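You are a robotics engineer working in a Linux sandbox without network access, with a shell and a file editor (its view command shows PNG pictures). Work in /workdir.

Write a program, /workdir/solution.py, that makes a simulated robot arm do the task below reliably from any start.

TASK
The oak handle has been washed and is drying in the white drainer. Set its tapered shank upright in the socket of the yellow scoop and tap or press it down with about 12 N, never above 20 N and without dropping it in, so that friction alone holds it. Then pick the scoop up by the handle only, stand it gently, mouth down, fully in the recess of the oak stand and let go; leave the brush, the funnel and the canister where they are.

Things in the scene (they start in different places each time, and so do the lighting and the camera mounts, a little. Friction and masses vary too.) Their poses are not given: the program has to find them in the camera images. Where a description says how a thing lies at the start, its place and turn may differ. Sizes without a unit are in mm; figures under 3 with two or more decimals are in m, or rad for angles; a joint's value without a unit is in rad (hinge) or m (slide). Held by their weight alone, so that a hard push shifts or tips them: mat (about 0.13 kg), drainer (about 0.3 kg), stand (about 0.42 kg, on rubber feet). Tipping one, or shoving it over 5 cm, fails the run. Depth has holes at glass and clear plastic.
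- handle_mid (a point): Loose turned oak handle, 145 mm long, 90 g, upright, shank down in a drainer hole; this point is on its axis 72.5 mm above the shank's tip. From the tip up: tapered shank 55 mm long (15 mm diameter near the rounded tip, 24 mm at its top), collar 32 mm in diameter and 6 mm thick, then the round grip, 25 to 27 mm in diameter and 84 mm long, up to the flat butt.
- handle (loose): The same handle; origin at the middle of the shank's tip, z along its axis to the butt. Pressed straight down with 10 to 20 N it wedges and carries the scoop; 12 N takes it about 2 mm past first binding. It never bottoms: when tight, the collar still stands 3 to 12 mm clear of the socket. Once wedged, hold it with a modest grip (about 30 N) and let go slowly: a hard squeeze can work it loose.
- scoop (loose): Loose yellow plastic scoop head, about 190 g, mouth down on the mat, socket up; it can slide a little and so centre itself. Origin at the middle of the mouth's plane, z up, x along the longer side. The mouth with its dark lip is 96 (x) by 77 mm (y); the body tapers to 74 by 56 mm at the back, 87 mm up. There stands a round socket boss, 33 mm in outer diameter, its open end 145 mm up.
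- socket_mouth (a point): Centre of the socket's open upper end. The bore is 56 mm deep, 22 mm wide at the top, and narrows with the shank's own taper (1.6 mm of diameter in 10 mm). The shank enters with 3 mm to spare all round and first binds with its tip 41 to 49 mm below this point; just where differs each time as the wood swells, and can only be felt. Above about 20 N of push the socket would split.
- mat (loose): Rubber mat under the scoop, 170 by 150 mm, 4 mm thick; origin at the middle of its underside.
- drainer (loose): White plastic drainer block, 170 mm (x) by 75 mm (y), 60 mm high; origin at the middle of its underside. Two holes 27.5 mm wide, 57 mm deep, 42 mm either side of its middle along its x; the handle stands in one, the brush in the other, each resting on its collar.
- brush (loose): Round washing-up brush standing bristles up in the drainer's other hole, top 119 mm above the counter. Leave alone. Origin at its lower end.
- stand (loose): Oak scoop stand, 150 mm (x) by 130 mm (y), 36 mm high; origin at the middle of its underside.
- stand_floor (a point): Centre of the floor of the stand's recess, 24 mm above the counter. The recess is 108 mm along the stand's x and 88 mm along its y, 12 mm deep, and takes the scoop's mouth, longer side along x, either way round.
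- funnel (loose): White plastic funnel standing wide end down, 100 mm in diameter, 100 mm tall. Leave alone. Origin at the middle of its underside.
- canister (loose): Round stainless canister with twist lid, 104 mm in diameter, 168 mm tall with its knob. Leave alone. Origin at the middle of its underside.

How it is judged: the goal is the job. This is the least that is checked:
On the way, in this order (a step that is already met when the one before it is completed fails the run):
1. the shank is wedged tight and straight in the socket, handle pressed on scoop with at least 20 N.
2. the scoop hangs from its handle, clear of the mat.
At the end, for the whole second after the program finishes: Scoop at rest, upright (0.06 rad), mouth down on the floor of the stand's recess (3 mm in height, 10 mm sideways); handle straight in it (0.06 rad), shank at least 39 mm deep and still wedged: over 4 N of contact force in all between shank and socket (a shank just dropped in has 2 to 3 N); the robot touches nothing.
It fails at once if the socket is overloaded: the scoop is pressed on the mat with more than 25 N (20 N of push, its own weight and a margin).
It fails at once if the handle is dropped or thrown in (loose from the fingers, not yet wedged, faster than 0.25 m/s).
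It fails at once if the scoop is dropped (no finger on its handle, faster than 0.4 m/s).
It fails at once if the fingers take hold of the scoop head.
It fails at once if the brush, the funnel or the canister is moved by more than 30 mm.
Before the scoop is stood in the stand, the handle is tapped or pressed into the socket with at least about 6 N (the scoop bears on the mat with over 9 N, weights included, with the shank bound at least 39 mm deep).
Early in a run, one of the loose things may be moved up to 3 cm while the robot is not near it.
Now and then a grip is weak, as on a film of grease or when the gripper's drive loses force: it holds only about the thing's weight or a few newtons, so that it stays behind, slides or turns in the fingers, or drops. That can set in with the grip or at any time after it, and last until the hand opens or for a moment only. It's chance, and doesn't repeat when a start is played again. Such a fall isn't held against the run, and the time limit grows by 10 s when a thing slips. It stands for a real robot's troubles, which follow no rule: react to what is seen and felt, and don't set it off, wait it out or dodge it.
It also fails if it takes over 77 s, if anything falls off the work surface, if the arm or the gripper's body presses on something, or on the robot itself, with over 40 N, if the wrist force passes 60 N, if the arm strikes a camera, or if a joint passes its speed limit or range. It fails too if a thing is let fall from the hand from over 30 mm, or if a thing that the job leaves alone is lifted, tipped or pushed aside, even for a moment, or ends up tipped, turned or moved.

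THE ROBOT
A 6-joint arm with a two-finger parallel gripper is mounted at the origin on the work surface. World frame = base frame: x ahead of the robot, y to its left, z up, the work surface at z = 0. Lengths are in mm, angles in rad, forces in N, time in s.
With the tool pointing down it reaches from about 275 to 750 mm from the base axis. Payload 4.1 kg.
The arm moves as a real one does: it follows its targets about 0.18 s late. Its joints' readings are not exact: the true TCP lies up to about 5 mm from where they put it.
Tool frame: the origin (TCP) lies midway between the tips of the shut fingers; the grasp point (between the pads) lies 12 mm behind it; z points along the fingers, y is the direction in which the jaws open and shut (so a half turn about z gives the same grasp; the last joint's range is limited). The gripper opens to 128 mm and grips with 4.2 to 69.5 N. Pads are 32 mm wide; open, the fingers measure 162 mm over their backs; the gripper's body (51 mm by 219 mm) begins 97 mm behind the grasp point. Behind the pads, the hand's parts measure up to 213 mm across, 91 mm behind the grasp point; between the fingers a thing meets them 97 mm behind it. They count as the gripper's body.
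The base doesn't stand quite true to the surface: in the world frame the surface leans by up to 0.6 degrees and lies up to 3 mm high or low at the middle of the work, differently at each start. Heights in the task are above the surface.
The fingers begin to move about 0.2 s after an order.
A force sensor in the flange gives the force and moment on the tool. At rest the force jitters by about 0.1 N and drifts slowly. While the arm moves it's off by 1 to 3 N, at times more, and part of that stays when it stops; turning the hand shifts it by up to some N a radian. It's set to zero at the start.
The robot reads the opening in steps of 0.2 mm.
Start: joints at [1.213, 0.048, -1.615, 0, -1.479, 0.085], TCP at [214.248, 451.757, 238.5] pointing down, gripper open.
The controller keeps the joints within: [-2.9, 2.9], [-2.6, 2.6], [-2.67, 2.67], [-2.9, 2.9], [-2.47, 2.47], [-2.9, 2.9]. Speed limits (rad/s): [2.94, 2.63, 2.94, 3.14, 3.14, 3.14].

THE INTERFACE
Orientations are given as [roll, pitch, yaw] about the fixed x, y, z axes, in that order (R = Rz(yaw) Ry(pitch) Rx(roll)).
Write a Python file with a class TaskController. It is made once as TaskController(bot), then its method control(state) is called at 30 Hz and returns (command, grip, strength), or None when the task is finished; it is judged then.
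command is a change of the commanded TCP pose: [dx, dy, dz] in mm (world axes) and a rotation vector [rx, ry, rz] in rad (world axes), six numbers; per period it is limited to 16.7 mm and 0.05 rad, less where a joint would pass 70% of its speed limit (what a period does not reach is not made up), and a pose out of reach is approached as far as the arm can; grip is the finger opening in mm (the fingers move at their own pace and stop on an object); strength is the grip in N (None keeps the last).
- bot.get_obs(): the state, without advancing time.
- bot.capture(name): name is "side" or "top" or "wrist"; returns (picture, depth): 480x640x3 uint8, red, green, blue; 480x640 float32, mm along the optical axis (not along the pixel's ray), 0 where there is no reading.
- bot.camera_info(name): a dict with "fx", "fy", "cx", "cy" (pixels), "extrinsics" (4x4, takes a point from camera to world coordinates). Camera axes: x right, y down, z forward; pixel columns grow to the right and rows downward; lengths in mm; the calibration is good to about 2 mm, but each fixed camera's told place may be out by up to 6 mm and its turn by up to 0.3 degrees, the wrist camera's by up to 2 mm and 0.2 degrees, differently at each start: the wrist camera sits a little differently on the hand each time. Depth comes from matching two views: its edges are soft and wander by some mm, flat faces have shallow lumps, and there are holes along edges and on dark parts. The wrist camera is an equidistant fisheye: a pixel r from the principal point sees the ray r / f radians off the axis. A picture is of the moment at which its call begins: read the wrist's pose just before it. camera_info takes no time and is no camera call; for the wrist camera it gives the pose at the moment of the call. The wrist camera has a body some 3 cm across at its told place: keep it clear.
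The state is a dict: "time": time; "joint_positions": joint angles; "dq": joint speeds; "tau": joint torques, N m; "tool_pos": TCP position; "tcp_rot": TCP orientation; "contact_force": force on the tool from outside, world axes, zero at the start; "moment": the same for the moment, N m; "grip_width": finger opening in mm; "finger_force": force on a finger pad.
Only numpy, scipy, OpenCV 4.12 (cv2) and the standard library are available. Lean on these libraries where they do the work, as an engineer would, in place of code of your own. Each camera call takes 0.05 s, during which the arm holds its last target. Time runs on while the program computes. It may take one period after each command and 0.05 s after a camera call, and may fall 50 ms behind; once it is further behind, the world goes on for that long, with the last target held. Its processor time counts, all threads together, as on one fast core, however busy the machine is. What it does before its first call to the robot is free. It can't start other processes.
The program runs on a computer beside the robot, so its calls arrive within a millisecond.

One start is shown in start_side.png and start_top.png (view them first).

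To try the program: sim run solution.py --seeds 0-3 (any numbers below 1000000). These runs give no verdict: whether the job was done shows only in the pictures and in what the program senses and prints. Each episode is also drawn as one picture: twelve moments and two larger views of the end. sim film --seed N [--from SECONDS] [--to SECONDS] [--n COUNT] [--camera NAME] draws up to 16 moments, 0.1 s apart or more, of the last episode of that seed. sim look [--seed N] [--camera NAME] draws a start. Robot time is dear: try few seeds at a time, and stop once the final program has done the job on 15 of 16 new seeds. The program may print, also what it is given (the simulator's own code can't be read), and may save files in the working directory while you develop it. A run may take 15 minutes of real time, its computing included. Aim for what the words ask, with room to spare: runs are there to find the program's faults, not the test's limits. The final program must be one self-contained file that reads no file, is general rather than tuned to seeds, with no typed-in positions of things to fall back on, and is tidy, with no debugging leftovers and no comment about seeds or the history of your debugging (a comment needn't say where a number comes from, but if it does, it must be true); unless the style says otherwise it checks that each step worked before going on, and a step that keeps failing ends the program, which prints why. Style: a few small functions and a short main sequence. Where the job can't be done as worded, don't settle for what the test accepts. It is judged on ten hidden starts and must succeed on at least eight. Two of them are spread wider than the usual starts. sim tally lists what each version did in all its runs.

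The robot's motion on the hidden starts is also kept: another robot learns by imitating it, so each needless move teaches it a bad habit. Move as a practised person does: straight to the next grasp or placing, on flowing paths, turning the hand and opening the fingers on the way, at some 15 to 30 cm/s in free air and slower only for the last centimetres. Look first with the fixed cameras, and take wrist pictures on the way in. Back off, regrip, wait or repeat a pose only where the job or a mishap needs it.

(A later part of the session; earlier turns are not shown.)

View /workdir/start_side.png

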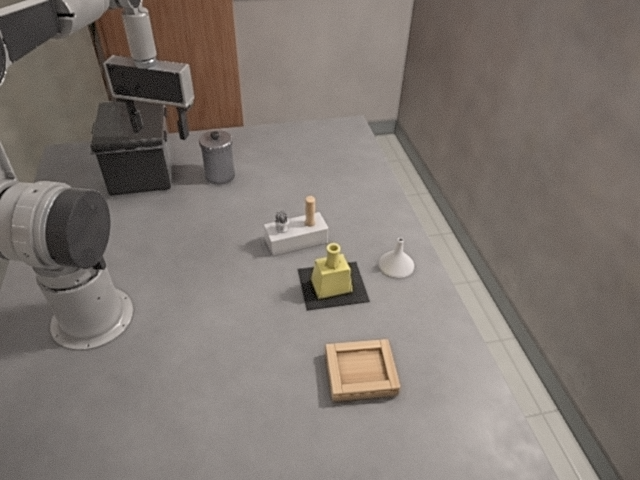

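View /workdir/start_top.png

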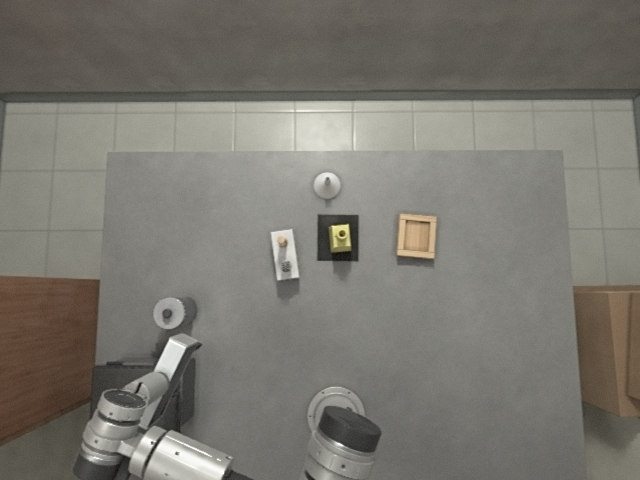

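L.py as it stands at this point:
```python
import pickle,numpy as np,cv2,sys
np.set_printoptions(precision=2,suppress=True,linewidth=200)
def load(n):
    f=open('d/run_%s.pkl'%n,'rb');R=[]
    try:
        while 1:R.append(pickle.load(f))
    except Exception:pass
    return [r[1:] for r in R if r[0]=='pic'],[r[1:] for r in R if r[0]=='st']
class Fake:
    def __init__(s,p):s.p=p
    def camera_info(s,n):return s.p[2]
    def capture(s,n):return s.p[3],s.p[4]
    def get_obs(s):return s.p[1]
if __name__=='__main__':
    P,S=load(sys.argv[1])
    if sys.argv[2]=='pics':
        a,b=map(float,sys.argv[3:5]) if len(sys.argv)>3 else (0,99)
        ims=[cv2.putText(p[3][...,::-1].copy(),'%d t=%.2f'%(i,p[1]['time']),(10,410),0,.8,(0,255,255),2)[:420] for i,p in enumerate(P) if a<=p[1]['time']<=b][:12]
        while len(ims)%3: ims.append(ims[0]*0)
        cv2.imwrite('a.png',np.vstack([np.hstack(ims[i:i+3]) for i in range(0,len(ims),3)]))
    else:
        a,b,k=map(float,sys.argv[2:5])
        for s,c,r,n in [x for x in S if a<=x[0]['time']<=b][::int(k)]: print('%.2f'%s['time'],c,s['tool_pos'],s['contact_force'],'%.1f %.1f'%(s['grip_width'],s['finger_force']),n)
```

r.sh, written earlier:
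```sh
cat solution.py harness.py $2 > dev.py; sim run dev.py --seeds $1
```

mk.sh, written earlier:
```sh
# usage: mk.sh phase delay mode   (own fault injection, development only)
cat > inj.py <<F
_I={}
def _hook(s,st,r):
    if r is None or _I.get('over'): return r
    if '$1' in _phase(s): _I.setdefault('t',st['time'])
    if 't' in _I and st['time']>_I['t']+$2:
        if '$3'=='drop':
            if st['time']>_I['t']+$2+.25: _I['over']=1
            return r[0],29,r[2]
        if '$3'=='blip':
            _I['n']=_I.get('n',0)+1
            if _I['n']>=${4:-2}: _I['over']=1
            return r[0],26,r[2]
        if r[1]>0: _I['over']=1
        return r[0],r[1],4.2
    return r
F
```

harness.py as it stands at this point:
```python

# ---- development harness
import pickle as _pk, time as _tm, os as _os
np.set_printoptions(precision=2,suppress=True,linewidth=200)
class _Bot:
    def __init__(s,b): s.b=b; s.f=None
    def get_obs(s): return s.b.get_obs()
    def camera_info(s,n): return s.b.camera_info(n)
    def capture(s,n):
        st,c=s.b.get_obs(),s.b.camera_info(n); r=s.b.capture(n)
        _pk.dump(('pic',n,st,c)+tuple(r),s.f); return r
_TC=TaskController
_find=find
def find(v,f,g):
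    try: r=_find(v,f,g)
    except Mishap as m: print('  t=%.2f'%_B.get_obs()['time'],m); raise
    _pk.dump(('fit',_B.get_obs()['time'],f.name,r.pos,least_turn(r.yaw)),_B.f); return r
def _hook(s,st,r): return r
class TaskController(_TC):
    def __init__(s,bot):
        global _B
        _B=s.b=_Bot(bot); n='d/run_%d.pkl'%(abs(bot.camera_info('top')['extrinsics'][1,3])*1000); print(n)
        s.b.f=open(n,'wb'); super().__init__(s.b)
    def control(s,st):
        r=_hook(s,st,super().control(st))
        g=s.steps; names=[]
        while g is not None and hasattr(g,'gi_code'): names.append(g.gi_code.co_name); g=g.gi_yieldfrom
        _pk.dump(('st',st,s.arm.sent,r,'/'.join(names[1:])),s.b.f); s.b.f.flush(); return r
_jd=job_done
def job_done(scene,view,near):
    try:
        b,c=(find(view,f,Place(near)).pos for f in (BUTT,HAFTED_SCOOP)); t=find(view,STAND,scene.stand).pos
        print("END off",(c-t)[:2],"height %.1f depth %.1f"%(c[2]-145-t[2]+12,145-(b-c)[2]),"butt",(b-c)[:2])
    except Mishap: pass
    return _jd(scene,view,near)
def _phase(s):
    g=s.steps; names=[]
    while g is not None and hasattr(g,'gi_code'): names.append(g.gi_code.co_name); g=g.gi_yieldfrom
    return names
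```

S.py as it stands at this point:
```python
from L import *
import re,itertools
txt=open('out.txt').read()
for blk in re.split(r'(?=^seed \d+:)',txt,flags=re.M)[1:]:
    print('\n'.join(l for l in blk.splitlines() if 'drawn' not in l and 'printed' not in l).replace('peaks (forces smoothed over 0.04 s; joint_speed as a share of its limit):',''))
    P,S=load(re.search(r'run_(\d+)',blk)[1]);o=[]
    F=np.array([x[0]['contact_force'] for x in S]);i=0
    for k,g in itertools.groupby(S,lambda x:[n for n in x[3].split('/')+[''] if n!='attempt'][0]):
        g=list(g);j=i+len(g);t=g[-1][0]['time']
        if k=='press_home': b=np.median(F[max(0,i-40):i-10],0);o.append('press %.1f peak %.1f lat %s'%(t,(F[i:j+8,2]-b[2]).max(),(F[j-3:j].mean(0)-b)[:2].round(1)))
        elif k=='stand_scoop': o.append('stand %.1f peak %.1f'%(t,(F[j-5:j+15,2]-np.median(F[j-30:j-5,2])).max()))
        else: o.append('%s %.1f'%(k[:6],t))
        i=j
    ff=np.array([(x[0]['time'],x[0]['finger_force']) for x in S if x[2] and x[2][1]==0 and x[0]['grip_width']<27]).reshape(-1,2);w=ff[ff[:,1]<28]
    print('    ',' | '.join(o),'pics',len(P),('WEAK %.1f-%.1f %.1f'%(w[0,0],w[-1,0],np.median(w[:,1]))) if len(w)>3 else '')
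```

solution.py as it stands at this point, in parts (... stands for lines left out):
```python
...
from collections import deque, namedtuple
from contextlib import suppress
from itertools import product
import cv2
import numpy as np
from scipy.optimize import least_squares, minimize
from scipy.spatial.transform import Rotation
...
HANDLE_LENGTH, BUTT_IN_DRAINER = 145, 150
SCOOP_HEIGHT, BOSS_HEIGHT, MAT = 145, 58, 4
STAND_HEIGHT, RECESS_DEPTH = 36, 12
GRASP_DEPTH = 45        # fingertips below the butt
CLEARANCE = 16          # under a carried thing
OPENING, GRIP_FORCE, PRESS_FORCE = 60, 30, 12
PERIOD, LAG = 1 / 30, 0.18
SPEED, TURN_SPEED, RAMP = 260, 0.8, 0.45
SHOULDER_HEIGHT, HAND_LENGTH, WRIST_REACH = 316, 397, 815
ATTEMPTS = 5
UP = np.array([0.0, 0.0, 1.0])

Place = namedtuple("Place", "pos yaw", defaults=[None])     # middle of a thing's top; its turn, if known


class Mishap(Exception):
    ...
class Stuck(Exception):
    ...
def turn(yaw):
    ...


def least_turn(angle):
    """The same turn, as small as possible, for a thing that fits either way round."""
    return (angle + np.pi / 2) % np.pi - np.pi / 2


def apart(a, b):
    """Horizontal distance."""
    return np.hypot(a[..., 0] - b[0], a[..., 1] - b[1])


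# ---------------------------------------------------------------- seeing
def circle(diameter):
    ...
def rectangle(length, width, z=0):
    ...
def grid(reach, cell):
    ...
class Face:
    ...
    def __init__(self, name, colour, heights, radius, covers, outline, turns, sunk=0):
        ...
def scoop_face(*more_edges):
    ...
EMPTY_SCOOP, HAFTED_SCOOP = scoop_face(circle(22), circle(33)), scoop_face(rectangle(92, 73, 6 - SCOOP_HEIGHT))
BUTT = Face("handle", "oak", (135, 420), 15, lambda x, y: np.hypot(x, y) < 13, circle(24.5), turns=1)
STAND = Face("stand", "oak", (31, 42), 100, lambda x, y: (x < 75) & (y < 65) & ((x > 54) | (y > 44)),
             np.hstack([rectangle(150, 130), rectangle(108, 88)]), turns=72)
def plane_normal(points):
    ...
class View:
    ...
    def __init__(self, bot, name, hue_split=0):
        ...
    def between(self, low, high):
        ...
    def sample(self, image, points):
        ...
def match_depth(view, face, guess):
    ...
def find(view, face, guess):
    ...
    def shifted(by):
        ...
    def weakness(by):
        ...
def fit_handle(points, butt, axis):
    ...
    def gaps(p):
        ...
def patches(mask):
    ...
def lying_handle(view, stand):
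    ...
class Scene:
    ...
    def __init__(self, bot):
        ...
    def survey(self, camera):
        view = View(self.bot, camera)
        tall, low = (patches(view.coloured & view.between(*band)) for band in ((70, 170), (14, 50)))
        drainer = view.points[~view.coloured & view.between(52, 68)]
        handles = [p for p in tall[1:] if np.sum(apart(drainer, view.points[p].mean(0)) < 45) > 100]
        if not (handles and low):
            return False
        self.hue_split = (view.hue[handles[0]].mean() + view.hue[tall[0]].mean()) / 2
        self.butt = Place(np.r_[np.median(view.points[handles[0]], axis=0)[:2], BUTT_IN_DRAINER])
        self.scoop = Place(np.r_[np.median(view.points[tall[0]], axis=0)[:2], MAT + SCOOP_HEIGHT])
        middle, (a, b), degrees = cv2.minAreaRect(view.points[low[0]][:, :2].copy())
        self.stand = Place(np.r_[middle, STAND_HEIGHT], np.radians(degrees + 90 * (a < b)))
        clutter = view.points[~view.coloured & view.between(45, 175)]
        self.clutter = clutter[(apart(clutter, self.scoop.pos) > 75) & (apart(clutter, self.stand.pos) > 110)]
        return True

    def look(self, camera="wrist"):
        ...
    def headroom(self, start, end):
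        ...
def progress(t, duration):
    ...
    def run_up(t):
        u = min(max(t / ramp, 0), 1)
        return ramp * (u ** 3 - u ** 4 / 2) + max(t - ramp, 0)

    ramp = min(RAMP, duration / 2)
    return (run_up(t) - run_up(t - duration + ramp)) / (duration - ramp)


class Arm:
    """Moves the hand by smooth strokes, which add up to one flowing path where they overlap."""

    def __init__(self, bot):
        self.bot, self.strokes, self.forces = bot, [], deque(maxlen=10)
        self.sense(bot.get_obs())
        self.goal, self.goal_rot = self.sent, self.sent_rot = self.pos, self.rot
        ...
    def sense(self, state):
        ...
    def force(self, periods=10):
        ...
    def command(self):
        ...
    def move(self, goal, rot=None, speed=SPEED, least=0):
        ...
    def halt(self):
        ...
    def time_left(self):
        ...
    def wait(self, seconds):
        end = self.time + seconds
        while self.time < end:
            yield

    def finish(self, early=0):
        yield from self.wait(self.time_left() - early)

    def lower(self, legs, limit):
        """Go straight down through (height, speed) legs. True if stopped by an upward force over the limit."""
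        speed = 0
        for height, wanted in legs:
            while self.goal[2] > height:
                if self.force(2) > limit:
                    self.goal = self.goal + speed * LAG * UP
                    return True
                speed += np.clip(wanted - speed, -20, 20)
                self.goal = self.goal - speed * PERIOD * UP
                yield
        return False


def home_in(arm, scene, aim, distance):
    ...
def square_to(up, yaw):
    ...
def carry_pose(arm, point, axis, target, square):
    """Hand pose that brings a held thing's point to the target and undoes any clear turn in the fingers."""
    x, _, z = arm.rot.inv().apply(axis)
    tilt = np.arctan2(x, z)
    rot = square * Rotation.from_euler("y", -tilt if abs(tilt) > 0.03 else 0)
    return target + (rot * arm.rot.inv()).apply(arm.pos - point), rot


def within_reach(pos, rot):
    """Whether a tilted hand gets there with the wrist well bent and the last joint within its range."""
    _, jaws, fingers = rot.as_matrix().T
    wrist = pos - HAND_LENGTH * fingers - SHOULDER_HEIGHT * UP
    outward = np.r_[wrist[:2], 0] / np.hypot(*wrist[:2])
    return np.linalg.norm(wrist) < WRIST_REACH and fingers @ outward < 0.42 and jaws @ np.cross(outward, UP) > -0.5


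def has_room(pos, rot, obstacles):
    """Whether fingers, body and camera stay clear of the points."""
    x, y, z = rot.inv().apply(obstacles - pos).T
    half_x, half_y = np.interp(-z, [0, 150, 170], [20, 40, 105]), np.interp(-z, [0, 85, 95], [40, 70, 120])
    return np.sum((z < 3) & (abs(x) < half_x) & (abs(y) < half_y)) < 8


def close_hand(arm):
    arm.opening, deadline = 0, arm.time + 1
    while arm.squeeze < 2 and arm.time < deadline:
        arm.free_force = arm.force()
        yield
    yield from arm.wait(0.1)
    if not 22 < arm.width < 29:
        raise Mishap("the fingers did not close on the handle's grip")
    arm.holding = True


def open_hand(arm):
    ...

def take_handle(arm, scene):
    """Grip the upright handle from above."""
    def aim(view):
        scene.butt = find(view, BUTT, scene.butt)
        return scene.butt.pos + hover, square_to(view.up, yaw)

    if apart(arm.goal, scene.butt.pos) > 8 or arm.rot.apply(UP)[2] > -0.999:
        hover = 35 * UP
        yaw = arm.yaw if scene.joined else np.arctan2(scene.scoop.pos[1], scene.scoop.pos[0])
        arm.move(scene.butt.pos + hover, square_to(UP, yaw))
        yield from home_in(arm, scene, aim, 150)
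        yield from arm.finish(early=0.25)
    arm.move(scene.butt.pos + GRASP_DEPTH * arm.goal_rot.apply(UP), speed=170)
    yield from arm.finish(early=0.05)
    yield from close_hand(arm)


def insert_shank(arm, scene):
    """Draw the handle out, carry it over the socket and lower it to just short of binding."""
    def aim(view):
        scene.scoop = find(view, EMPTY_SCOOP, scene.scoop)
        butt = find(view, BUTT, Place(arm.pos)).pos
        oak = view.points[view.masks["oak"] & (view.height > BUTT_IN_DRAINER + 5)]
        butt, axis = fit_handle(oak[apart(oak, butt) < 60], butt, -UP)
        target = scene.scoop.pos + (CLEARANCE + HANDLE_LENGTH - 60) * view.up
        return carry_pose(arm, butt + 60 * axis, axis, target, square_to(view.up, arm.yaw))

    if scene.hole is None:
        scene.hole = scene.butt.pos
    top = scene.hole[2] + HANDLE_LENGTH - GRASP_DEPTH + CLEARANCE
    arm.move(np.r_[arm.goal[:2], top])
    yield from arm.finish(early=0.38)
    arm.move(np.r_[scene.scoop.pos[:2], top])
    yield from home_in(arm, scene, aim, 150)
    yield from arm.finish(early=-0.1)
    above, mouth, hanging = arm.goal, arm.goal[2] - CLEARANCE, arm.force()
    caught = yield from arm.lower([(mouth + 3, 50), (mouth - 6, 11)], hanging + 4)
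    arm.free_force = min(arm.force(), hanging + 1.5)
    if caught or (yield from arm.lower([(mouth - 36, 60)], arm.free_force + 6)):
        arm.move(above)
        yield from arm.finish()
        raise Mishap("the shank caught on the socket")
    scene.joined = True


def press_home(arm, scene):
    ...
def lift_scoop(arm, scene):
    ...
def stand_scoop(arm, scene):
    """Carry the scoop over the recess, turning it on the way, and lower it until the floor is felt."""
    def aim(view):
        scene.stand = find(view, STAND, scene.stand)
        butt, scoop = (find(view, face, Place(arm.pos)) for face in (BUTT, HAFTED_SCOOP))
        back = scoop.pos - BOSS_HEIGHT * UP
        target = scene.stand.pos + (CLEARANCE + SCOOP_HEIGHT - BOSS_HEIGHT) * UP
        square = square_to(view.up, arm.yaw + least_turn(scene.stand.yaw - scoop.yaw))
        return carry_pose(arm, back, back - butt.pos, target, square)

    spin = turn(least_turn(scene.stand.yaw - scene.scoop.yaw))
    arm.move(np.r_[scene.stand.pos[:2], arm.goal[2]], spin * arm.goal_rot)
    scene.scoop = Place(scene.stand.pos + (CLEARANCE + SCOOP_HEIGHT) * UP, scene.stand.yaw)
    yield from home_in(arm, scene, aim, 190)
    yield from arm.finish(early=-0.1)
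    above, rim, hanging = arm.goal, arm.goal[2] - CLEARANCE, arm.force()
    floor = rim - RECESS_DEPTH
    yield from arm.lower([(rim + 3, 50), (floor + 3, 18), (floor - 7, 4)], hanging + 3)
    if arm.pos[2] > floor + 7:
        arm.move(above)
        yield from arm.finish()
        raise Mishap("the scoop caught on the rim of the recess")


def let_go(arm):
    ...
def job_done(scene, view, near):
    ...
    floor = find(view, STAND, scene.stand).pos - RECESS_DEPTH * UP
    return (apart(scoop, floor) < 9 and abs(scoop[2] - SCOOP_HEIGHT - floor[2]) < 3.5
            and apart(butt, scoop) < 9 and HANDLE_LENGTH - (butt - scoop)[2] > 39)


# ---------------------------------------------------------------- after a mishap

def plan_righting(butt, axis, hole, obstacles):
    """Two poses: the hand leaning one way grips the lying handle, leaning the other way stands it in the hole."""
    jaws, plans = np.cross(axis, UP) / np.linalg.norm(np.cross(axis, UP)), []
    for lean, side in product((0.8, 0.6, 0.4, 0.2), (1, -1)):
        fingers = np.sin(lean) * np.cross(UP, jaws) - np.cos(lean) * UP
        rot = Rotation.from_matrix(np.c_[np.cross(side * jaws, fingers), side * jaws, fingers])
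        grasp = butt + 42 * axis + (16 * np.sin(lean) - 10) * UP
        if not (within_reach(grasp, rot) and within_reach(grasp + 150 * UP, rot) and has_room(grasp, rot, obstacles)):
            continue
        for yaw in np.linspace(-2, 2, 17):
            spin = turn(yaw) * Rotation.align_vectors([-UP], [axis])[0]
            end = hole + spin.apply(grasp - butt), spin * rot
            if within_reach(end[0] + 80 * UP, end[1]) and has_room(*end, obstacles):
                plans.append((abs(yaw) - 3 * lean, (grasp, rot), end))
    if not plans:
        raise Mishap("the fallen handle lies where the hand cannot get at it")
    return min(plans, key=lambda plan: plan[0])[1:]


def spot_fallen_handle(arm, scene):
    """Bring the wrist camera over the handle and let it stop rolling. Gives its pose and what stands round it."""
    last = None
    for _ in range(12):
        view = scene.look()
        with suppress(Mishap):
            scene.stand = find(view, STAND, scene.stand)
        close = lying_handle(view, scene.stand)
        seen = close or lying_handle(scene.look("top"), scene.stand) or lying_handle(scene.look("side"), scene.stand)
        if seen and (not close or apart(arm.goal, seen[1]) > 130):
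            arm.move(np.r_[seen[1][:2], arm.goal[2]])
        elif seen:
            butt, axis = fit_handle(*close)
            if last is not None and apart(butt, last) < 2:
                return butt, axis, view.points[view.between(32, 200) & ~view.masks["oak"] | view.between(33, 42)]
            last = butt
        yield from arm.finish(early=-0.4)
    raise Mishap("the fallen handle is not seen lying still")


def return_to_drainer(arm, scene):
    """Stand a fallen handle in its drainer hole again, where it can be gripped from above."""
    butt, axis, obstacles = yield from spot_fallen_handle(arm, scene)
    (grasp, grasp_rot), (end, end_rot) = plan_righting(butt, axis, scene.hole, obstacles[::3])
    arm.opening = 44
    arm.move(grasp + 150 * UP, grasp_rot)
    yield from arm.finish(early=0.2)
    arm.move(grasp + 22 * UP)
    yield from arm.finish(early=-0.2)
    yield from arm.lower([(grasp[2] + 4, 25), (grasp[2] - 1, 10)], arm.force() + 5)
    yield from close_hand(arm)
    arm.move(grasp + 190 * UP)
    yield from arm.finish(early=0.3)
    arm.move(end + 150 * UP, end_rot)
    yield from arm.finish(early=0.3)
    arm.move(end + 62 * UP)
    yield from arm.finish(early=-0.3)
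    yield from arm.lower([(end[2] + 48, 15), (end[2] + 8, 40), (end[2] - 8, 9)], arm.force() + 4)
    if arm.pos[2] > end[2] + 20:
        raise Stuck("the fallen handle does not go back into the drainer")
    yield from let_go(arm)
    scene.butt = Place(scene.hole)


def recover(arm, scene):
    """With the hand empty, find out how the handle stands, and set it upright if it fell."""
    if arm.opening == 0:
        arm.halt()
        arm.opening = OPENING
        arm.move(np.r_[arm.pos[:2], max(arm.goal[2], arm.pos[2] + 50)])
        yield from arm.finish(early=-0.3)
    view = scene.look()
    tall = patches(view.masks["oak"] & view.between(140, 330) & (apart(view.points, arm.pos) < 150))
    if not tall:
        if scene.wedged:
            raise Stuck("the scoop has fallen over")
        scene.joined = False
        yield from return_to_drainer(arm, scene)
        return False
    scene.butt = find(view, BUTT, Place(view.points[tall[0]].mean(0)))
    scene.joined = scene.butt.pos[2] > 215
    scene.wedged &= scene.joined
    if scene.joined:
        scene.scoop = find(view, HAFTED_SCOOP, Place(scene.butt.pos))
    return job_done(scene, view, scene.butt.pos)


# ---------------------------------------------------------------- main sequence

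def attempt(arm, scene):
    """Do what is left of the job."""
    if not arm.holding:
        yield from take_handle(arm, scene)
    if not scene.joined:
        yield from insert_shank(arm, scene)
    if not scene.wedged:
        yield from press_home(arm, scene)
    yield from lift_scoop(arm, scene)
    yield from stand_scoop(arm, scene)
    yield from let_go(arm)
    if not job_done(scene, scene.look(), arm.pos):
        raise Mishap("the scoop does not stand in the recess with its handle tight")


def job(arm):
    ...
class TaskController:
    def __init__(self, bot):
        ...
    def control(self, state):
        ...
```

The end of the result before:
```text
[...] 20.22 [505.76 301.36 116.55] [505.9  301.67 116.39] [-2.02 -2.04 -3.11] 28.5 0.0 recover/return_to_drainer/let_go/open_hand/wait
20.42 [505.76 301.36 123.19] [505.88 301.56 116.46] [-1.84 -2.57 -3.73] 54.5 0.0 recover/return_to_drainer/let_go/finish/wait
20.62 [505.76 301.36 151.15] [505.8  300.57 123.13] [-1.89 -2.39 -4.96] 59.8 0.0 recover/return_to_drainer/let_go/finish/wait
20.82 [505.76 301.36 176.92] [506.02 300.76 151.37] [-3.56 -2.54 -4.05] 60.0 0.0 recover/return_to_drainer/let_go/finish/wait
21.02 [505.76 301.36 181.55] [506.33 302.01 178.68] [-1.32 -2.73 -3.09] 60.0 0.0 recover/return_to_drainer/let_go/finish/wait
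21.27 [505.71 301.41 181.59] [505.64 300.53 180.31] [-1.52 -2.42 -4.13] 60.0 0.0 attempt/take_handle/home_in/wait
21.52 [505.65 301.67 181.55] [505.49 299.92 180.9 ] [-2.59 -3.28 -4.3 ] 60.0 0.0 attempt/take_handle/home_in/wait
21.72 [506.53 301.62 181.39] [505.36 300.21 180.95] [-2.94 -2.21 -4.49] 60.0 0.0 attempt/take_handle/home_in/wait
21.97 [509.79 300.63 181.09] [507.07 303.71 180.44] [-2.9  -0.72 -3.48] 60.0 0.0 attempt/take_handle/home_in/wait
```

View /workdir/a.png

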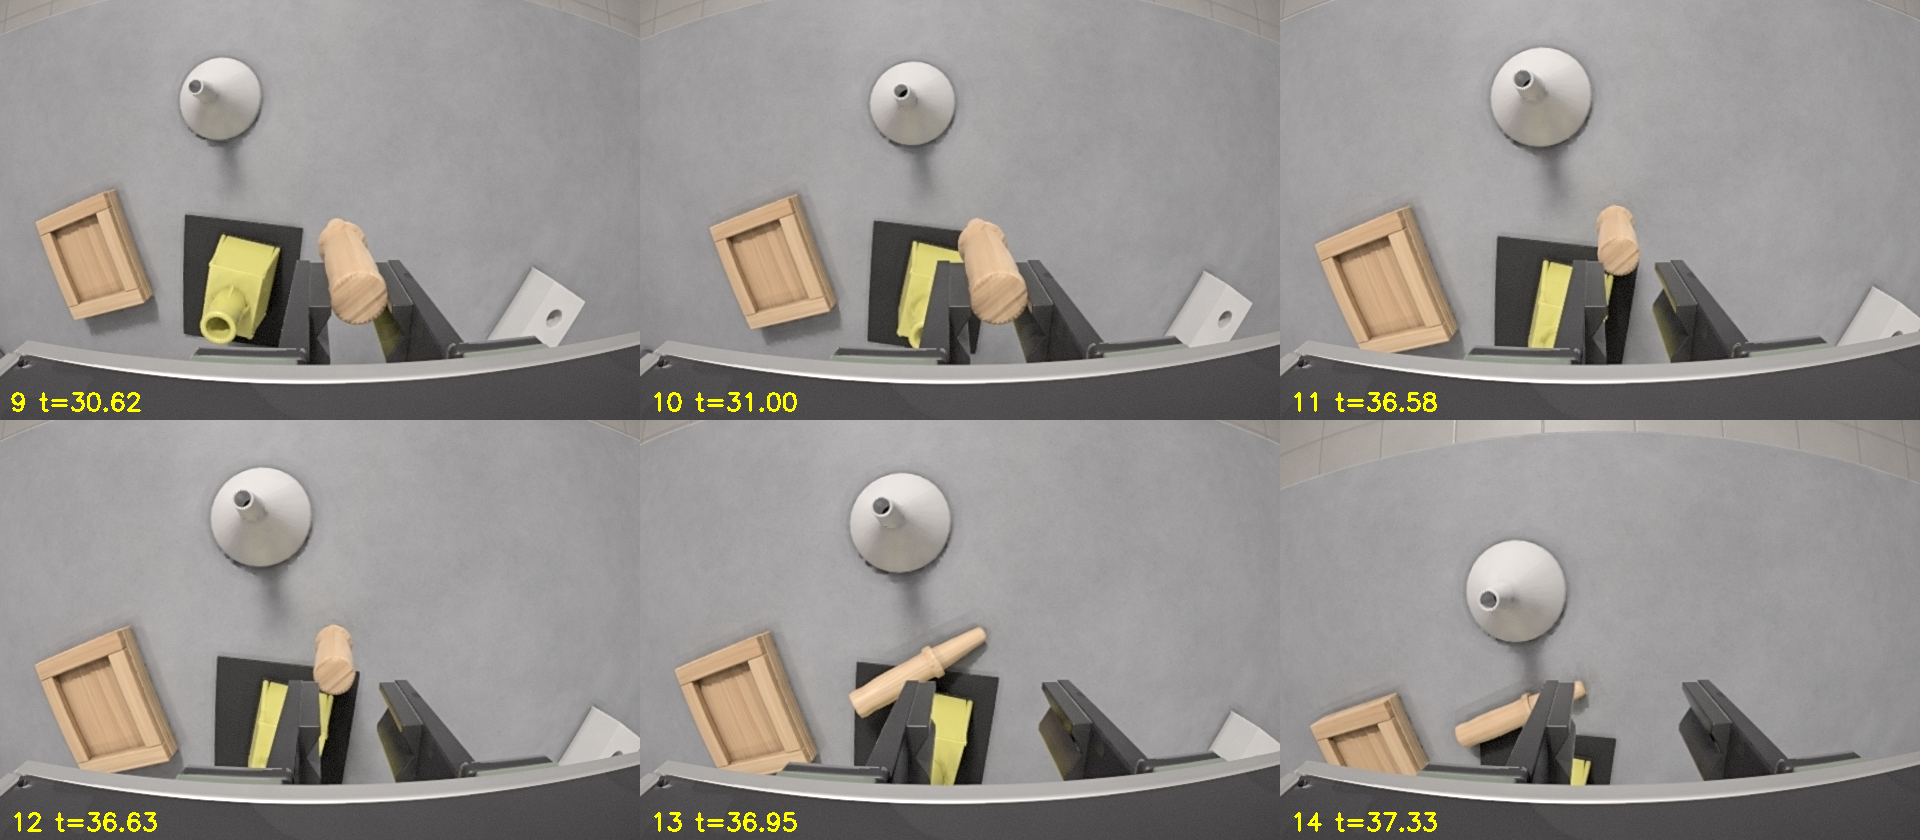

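```bash
cd /workdir; python3 - <<'E'
s=open('solution.py').read()
def rep(a,b,n=1):
    global s
    assert s.count(a)==n,(a,s.count(a))
    s=s.replace(a,b)
def between(a,b,new):
    global s
    i=s.index(a);j=s.index(b,i);s=s[:i]+new+s[j:]
between("class Arm:","    def wait(",'''def pose_of(pos, rot):
    """Position and roll, pitch, yaw in one vector. Between two such poses the jaws stay level."""
    roll, pitch, yaw = rot.as_euler("xyz")
    return np.r_[pos, roll % (2 * np.pi), pitch, yaw]


def rot_of(pose):
    return Rotation.from_euler("xyz", pose[-3:])


class Arm:
    """Moves the hand by smooth strokes, which add up to one flowing path where they overlap."""

    def __init__(self, bot):
        self.bot, self.forces = bot, deque(maxlen=10)
        self.opening, self.holding, self.free_force = OPENING, False, 0.0
        self.sense(bot.get_obs())
        self.sent = pose_of(self.pos, self.rot)
        self.halt()

    def sense(self, state):
        self.time, self.width, self.squeeze = state["time"], state["grip_width"], state["finger_force"]
        self.pos, self.rot, self.yaw = np.array(state["tool_pos"]), rot_of(state["tcp_rot"]), state["tcp_rot"][2]
        self.forces.append(state["contact_force"][2])

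    def force(self, periods=10):
        """Upward force on the hand, averaged over the last periods."""
        return np.mean(list(self.forces)[-periods:])

    def command(self):
        now = self.bot.get_obs()["time"] + PERIOD
        self.strokes = [(start, duration, way) for start, duration, way in self.strokes if now < start + duration]
        to_go = sum((1 - progress(now - start, duration)) * way for start, duration, way in self.strokes)
        step = pose_of(self.goal, self.goal_rot) - to_go - self.sent
        step /= max(1, np.linalg.norm(step[:3]) / 11, np.linalg.norm(step[3:]) / 0.04)
        spin = rot_of(self.sent + step) * rot_of(self.sent).inv()
        self.sent = self.sent + step
        return np.r_[step[:3], spin.as_rotvec()], self.opening, GRIP_FORCE

    def move(self, goal, rot=None, speed=SPEED, least=0):
        """Add a stroke from the last goal to a new one, taking at least `least` seconds."""
        rot = self.goal_rot if rot is None else rot
        way = pose_of(goal, rot) - pose_of(self.goal, self.goal_rot)
        steady = max(np.linalg.norm(way[:3]) / speed, np.linalg.norm(way[3:]) / TURN_SPEED)
        self.strokes.append((self.bot.get_obs()["time"], max(steady + min(RAMP, steady + 0.25), least), way))
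        self.goal, self.goal_rot = goal, rot

    def halt(self):
        self.strokes, self.goal, self.goal_rot = [], self.sent[:3], rot_of(self.sent)

    def time_left(self):
        return max([start + duration - self.time for start, duration, _ in self.strokes], default=0)

''')
rep('''    def lower(self''','''    def arrive(self):
        """Finish the strokes and check that the hand has followed them."""
        yield from self.finish(early=-0.1)
        if np.linalg.norm(self.pos - self.goal) > 10:
            yield from self.wait(2 * LAG)
            self.sent = pose_of(self.pos, self.rot)
            self.halt()
            raise Mishap("the hand did not get to where it was sent")

    def lower(self''')
rep("yield from arm.finish(early=-0.1)","yield from arm.arrive()",2)
between("def within_reach","def close_hand","")
between("def plan_righting","def spot_fallen",'''def within_reach(pose):
    """Whether a leaning hand gets there with its wrist well bent and ahead of the base, and its last joint in range."""
    _, jaws, fingers = rot_of(pose).as_matrix().T
    wrist = pose[:3] - HAND_LENGTH * fingers - SHOULDER_HEIGHT * UP
    outward = np.r_[wrist[:2], 0] / np.hypot(*wrist[:2])
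    return (np.linalg.norm(wrist) < WRIST_REACH and wrist[0] > 200
            and fingers @ outward < 0.45 and jaws @ np.cross(outward, UP) > -0.5)


def has_room(pos, rot, close, far):
    """Whether fingers, body and camera clear the close points, and the wrist passes well above the far ones."""
    x, y, z = rot.inv().apply(close - pos).T
    half_x, half_y = np.interp(-z, [0, 150, 170], [20, 40, 105]), np.interp(-z, [0, 85, 95], [40, 70, 120])
    hits = np.sum((z < 3) & (abs(x) < half_x) & (abs(y) < half_y))
    for at in pos - np.outer([260, HAND_LENGTH], rot.apply(UP)):
        hits += np.sum((apart(far, at) < 130) & (far[:, 2] > at[2] - 110))
    return hits < 8


def plan_righting(scene, butt, axis, close):
    """Two poses: the hand leaning one way grips the lying handle, leaning the other way stands it in the hole."""
    jaws = np.cross(axis, UP) / np.linalg.norm(np.cross(axis, UP))
    choices = product((0.8, 0.6, 0.4, 0.2), np.linspace(-3, 3, 25), (1, -1))
    for lean, yaw, side in sorted(choices, key=lambda choice: abs(choice[1]) - 4 * choice[0]):
        fingers = np.sin(lean) * np.cross(UP, jaws) - np.cos(lean) * UP
        rot = Rotation.from_matrix(np.c_[np.cross(side * jaws, fingers), side * jaws, fingers])
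        spin = turn(yaw) * Rotation.align_vectors([-UP], [axis])[0]
        hold = 42 * axis + (16 * np.sin(lean) - 10) * UP
        grasp, end = (butt + hold, rot), (scene.hole + spin.apply(hold), spin * rot)
        way = np.linspace(pose_of(*grasp), pose_of(*end), 7) + np.r_[150 * UP, 0, 0, 0]
        if all(map(within_reach, way)) and all(has_room(*pose, close, scene.skyline) for pose in (grasp, end)):
            return grasp, end
    raise Stuck("the fallen handle lies where the hand cannot get at it")


''')
rep("plan_righting(butt, axis, scene.hole, obstacles[::3])","plan_righting(scene, butt, axis, obstacles[::3])")
rep('''    yield from let_go(arm)
    scene.butt = Place(scene.hole)
''','''    yield from let_go(arm)
    arm.move(scene.hole + 35 * UP, square_to(UP, arm.yaw))
    yield from arm.arrive()
''')
rep('''        clutter = view.points[''','''        self.skyline = view.points[view.between(45, 700)]
        clutter = view.points[''')
between("def recover","# ---------------------------------------------------------------- main",'''def upright_butt(view, near):
    """The butt of the handle, if that stands upright near the hand."""
    for patch in patches(view.masks["oak"] & view.between(140, 330) & (apart(view.points, near) < 150)):
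        with suppress(Mishap):
            return find(view, BUTT, Place(view.points[patch].mean(0)))
    return None


def recover(arm, scene):
    """With the hand empty, see how the handle stands, and right it if it fell. True if nothing is left to do."""
    if arm.opening == 0:
        arm.halt()
        arm.opening = OPENING
        ceiling = SHOULDER_HEIGHT - HAND_LENGTH + np.sqrt(max(WRIST_REACH ** 2 - apart(arm.pos, (0, 0)) ** 2, 0))
        arm.move(np.r_[arm.pos[:2], max(arm.goal[2], min(arm.pos[2] + 50, ceiling))])
        yield from arm.finish(early=-0.3)
    if not upright_butt(view := scene.look(), arm.pos):
        if scene.wedged:
            raise Stuck("the scoop has fallen over")
        yield from return_to_drainer(arm, scene)
        view = scene.look()
    scene.butt = upright_butt(view, arm.pos)
    if not scene.butt:
        raise Mishap("the handle does not stand in the drainer")
    scene.joined = scene.butt.pos[2] > MAT + SCOOP_HEIGHT + 65
    scene.wedged &= scene.joined
    if scene.joined:
        scene.scoop = find(view, HAFTED_SCOOP, Place(scene.butt.pos))
    return job_done(scene, view, scene.butt.pos)


''')
rep("WRIST_REACH = 316, 397, 815","WRIST_REACH = 316, 397, 825")
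between("    if apart(arm.goal, scene.butt.pos) > 8","        arm.move(scene.butt.pos + hover",'''    hover, yaw = 35 * UP, bearing(scene.scoop.pos) if scene.hole is None else arm.yaw
    if apart(arm.goal, scene.butt.pos) > 8:
''')
rep('''def apart(a, b):''','''def bearing(pos):
    return np.arctan2(pos[1], pos[0])


def apart(a, b):''')
rep("axis, target, square_to(view.up, arm.yaw))","axis, target, square_to(view.up, yaw))")
rep("    top = scene.hole[2] + HANDLE_LENGTH - GRASP_DEPTH + CLEARANCE\n","    top, yaw = scene.hole[2] + HANDLE_LENGTH - GRASP_DEPTH + CLEARANCE, bearing(scene.scoop.pos)\n")
rep("arm.move(np.r_[scene.scoop.pos[:2], top])","arm.move(np.r_[scene.scoop.pos[:2], top], turn(yaw - arm.yaw) * arm.goal_rot)")
open('solution.py','w').write(s)
E
sed -i 's/s.arm.sent,r/s.arm.sent[:3],r/' harness.py; sed -i 's/w=ff\[ff\[:,1\]<28\]/w=ff[(ff[:,1]<29.5)\&(ff[:,1]>1)]/' S.py
sh r.sh 10,13-15 inj.py || cat out.txt; tail -5 out.txt
```

```text
seed 10: ran (40.64 s, 0.12 s of it while the program computed)
   {'wrist_N': 11.27, 'joint_speed': 0.39}
    d/run_52357.pkl
    Mishap at 6.8 s: the handle slipped out of the fingers.
      t=24.23 the scoop is not in sight
    END off [0.26 0.16] height 0.4 depth 51.2 butt [4.36 1.01]
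    Done: the scoop stands in the recess with its handle wedged.
     take_h 5.3 | insert 6.8 | recove 24.1 | take_h 25.6 | insert 31.3 | press 34.2 peak 12.2 lat [-2.8 -1.9] | lift_s 34.7 | stand 37.8 peak 4.4 | let_go 39.2 |  39.2 pics 13 
seed 13: ran (9.02 s, 0.14 s of it while the program computed)
   {'wrist_N': 4.88, 'joint_speed': 0.16}
    d/run_60807.pkl
    Mishap at 4.6 s: the handle slipped out of the fingers.
    Giving up: the fallen handle lies where the hand cannot get at it.
     take_h 3.0 | insert 4.5 | recove 7.5 |  7.5 pics 7 
seed 14: ran (9.26 s, 0.11 s of it while the program computed)
   {'wrist_N': 3.72, 'joint_speed': 0.19}
    d/run_72815.pkl
    Mishap at 4.9 s: the handle slipped out of the fingers.
      t=7.43 too little of the stand is in sight
      t=7.85 too little of the stand is in sight
    Giving up: the fallen handle lies where the hand cannot get at it.
     take_h 3.4 | insert 4.8 | recove 7.8 |  7.8 pics 7 
seed 15: ran (41.83 s, 0.13 s of it while the program computed)
   {'wrist_N': 12.28, 'joint_speed': 0.29}
    d/run_60316.pkl
    Mishap at 6.5 s: the handle slipped out of the fingers.
      t=25.91 the scoop is not in sight
    END off [0.8  2.53] height 0.3 depth 50.7 butt [0.36 0.1 ]
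    Done: the scoop stands in the recess with its handle wedged.
4 run
     take_h 5.0 | insert 6.5 | recove 25.8 | take_h 27.3 | insert 32.7 | press 35.5 peak 13.1 lat [-0.7 -1.7] | lift_s 36.0 | stand 39.0 peak 6.3 | let_go 40.4 |  40.4 pics 14 
seed 10 drawn, picture: /workdir/pics/film_29_10.png
seed 13 drawn, picture: /workdir/pics/film_29_13.png
seed 14 drawn, picture: /workdir/pics/film_29_14.png
seed 15 drawn, picture: /workdir/pics/film_29_15.png
4 run
```

```bash
cd /workdir; cat > t6.py <<'E'
from L import *
from solution import *
ims=[]
for n in (60807,72815):
    P,S=load(n);sc=Scene(Fake(P[0]));sc.hole=find(View(Fake(P[2]),'wrist',sc.hue_split),BUTT,sc.butt).pos
    v=View(Fake(P[-1]),'wrist',sc.hue_split);ims.append(np.hstack([P[0][3],P[-1][3]]))
    butt,axis=fit_handle(*lying_handle(v,sc.stand));close=v.points[v.between(32,200)&~v.masks['oak']|v.between(33,42)][::3]
    print(n,butt,axis,sc.hole,sc.scoop.pos)
    jaws = np.cross(axis, UP) / np.linalg.norm(np.cross(axis, UP))
    for lean,side in product((.8,.6,.4,.2),(1,-1)):
        fingers = np.sin(lean) * np.cross(UP, jaws) - np.cos(lean) * UP
        rot = Rotation.from_matrix(np.c_[np.cross(side * jaws, fingers), side * jaws, fingers]);hold = 42 * axis + (16 * np.sin(lean) - 10) * UP
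        g=(butt+hold,rot);o=''
        for yaw in np.linspace(-3,3,25):
            spin = turn(yaw) * Rotation.align_vectors([-UP], [axis])[0];e=(sc.hole + spin.apply(hold), spin * rot)
            way = np.linspace(pose_of(*g), pose_of(*e), 7) + np.r_[150 * UP, 0, 0, 0]
            o+='e' if not within_reach(way[-1]) else 'c' if not has_room(*e,close,sc.skyline[:0]) else 'f' if not has_room(*e,close,sc.skyline) else 'w' if not all(map(within_reach,way)) else '+'
        print(lean,side,within_reach(way[0]),has_room(*g,close,sc.skyline[:0]),has_room(*g,close,sc.skyline),o)
cv2.imwrite('a.png',np.vstack(ims)[...,::-1])
E
python3 t6.py
```

View /workdir/a.png

```text
60807 [562.82  78.99  21.23] [-0.25  0.97 -0.02] [499.31 303.36 153.86] [634.74  32.66 149.  ]
0.8 1 True False False ++++eeeeeee++ffffeeeee+++
0.8 -1 True False False ++eeeeeeeeeeefffffeeee+++
0.6 1 True False False +++eeeeeeeeccccceeeeee+++
0.6 -1 True False False +eeeeeeeeeeeeecceeeeeew++
0.4 1 True False False ccceeeeeeeeeccceeeeeee+cc
0.4 -1 True False False ceeeeeeeeeeeeeceeeeeeewcc
0.2 1 True True True ccceeeeeeeeeccceeeeeeeccc
0.2 -1 True True True ceeeeeeeeeeeeeceeeeeeeccc
72815 [321.02 263.79  14.72] [ 0.6  -0.8   0.04] [456.17 345.39 150.47] [ 450.04 -100.04  149.  ]
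0.8 1 False False False cfeeeeeeewwwwwweeeeeeecff
0.8 -1 False False False cfeeeeeewwwwweeeeeeeeeeee
0.6 1 True True False ceeeeeee+++++cceeeeeeeecc
0.6 -1 True True False ceeeeeee++++eeeeeeeeeeeee
0.4 1 True True False eeeeeeee+++++cceeeeeeeecc
0.4 -1 True True False eeeeeeee++++eeeeeeeeeeeee
0.2 1 True True False eeeeeeeeccc+fceeeeeeeeecc
0.2 -1 True True False eeeeeeeeccc+eeeeeeeeeeeee
```

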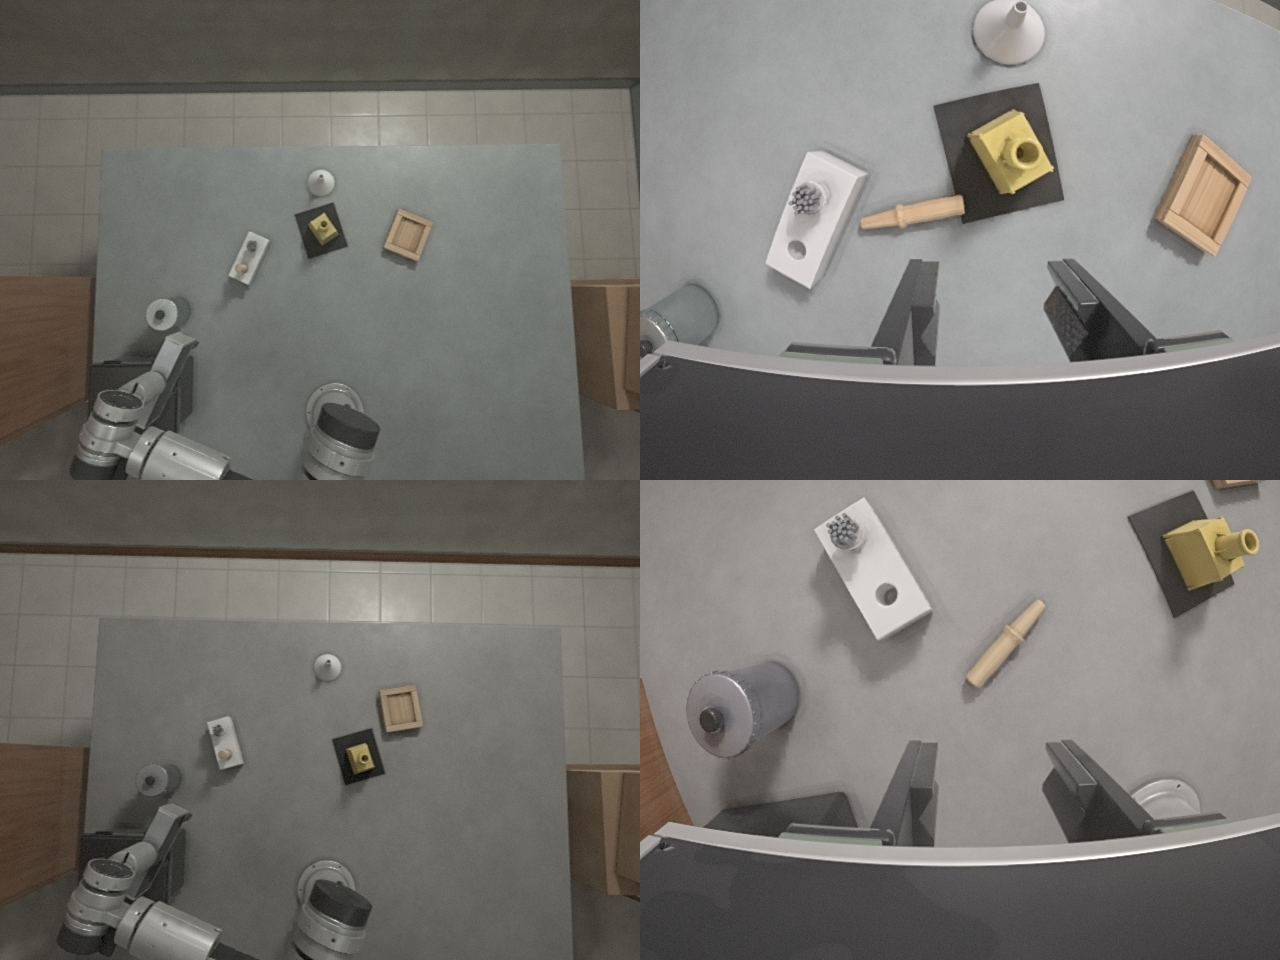

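```bash
cd /workdir; cat > ed.py <<'E'
s=open('solution.py').read()
def rep(a,b,n=1):
    global s
    assert s.count(a)==n,(a,s.count(a))
    s=s.replace(a,b);open('solution.py','w').write(s)
def between(a,b,new):
    global s
    i=s.index(a);j=s.index(b,i);s=s[:i]+new+s[j:];open('solution.py','w').write(s)
E
python3 - <<'E'
from ed import *
between("    half_x, half_y = np.interp","    for at in pos",'''    half_x, half_y = np.interp(-z, [0, 150, 250], [20, 40, 55]), np.interp(-z, [0, 85, 95, 190, 200], [40, 70, 120, 120, 55])
    camera = (abs(z + 194) < 30) & (0 < x) & (x < 105) & (abs(y) < 50)
    hits = np.sum(camera | (z < 3) & (abs(x) < half_x) & (abs(y) < half_y))
''')
rep("        self.skyline = view.points[view.between(45, 700)]\n","        hand_height = self.bot.get_obs()[\"tool_pos\"][2]      # what the arm hides is no taller than this\n        self.skyline = np.minimum(view.points[view.between(45, 700)], [np.inf, np.inf, hand_height])\n")
E
python3 t6.py | grep -E 'True True True|\['
sh mk.sh stand_scoop 0.4 drop; sh r.sh 16-18 inj.py; sh mk.sh insert_shank 0.9 blip 2; sh r.sh 19-20 inj.py;  sh mk.sh lift_scoop 0.0 drop; sh r.sh 21 inj.py; sh mk.sh insert_shank 0.1 drop; sh r.sh 22 inj.py; ls -t pics | head -7
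```

```text
60807 [562.82  78.99  21.23] [-0.25  0.97 -0.02] [499.31 303.36 153.86] [634.74  32.66 149.  ]
0.2 1 True True True ccceeeeeeeeeccceeeeeee+cc
0.2 -1 True True True ceeeeeeeeeeeeeceeeeeeewcc
72815 [321.02 263.79  14.72] [ 0.6  -0.8   0.04] [456.17 345.39 150.47] [ 450.04 -100.04  149.  ]
seed 16: ran (13.95 s)
   {'wrist_N': 12.15, 'joint_speed': 0.27}
    d/run_51123.pkl
    Mishap at 11.6 s: the handle slipped out of the fingers.
    Giving up: the scoop has fallen over.
     take_h 3.3 | insert 7.1 | press 10.1 peak 13.0 lat [-2.6  1.4] | lift_s 10.5 | stand 11.5 peak 2.5 | recove 12.6 |  12.6 pics 7 
seed 17: ran (23.22 s, 0.1 s of it while the program computed)
   {'wrist_N': 10.8, 'joint_speed': 0.29}
    d/run_67895.pkl
    Mishap at 13.6 s: the handle slipped out of the fingers.
    END off [  47.96 -240.28] height -20.7 depth 49.8 butt [-1.38  4.95]
    END off [ 2.05 -2.51] height -0.1 depth 49.5 butt [0.27 0.89]
    Done: the scoop stands in the recess with its handle wedged.
     take_h 5.0 | insert 9.5 | press 12.1 peak 13.2 lat [-1.3 -0.1] | lift_s 12.6 | stand 13.6 peak 3.6 | recove 14.6 | take_h 16.7 | lift_s 17.1 | stand 20.4 peak 6.4 | let_go 21.8 |  21.8 pics 13 
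seed 18: ran (20.82 s, 0.11 s of it while the program computed)
   {'wrist_N': 10.33, 'joint_speed': 0.2}
    d/run_47940.pkl
    Mishap at 11.1 s: the handle slipped out of the fingers.
    END off [120.58 297.51] height -22.2 depth 49.4 butt [  2.31 -12.37]
    END off [0.23 3.82] height -0.1 depth 49.5 butt [ 0.64 -0.67]
    Done: the scoop stands in the recess with its handle wedged.
3 run
     take_h 3.0 | insert 6.8 | press 9.6 peak 11.7 lat [-0.8  0.6] | lift_s 10.1 | stand 11.1 peak 4.4 | recove 12.1 | take_h 14.2 | lift_s 14.6 | stand 18.0 peak 6.7 | let_go 19.4 |  19.4 pics 13 WEAK 14.1-18.0 29.2
seed 19: ran (24.15 s)
   {'wrist_N': 20.82, 'joint_speed': 0.31}
    d/run_52544.pkl
    Mishap at 12.6 s: the scoop caught on the rim of the recess.
      t=13.13 too little of the scoop is in sight
    Mishap at 15.5 s: too little of the scoop is in sight.
      t=16.03 too little of the scoop is in sight
      t=16.35 too little of the scoop is in sight
      t=22.80 the handle is not in sight
      t=22.80 the handle is not in sight
    Mishap at 22.8 s: the handle is not in sight.
    Giving up: the scoop has fallen over.
     take_h 3.3 | insert 7.2 | press 9.8 peak 11.7 lat [-1.5  3. ] | lift_s 10.2 | stand 12.6 peak 4.2 | lift_s 13.0 | stand 15.5 peak 0.4 | lift_s 15.9 | stand 21.3 peak 0.6 | let_go 22.7 |  22.8 pics 23 
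seed 20: ran (19.97 s, 0.12 s of it while the program computed)
   {'wrist_N': 11.65, 'joint_speed': 0.35}
    d/run_93791.pkl
    Mishap at 11.1 s: the handle slid in the fingers while being pressed.
    END off [181.94 219.38] height -21.8 depth 49.2 butt [0.88 1.81]
      t=14.65 too little of the stand is in sight
    END off [1.67 1.51] height 0.4 depth 51.9 butt [1.41 2.28]
    Done: the scoop stands in the recess with its handle wedged.
2 run
     take_h 3.1 | insert 7.3 | press 11.1 peak 2.5 lat [-0.1  0.2] | take_h 12.0 | press 13.0 peak 11.4 lat [-0.5  2. ] | lift_s 13.4 | stand 17.1 peak 6.7 | let_go 18.5 |  18.6 pics 11 WEAK 3.0-10.4 11.1
seed 21: ran (20.58 s, 0.1 s of it while the program computed)
   {'wrist_N': 23.37, 'joint_speed': 0.37}
    d/run_90515.pkl
    Mishap at 12.8 s: the handle slid in the fingers while being lifted.
    END off [-103.83 -189.05] height -17.1 depth 45.4 butt [3.73 1.86]
    END off [ 2.37 -0.53] height 0.5 depth 45.5 butt [2.57 1.82]
    Done: the scoop stands in the recess with its handle wedged.
1 run
     take_h 4.9 | insert 9.3 | press 11.3 peak 12.9 lat [-2.  -0.6] | lift_s 12.8 | take_h 13.9 | lift_s 14.4 | stand 17.8 peak 4.5 | let_go 19.1 |  19.2 pics 11 
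seed 22: ran (18.95 s, 0.05 s of it while the program computed)
   {'wrist_N': 13.1, 'joint_speed': 0.37}
    d/run_59574.pkl
    Mishap at 4.0 s: the handle slipped out of the fingers.
      t=4.63 the scoop is not in sight
    END off [0.16 0.46] height 0.3 depth 46.9 butt [1.26 0.61]
    Done: the scoop stands in the recess with its handle wedged.
1 run
     take_h 3.2 | insert 3.9 | recove 4.5 | take_h 6.3 | insert 10.0 | press 12.5 peak 13.6 lat [-2.8  1. ] | lift_s 12.9 | stand 16.1 peak 4.9 | let_go 17.5 |  17.6 pics 10 
film_36_22.png
film_35_21.png
film_34_20.png
film_34_19.png
film_32_18.png
film_32_17.png
film_32_16.png
```

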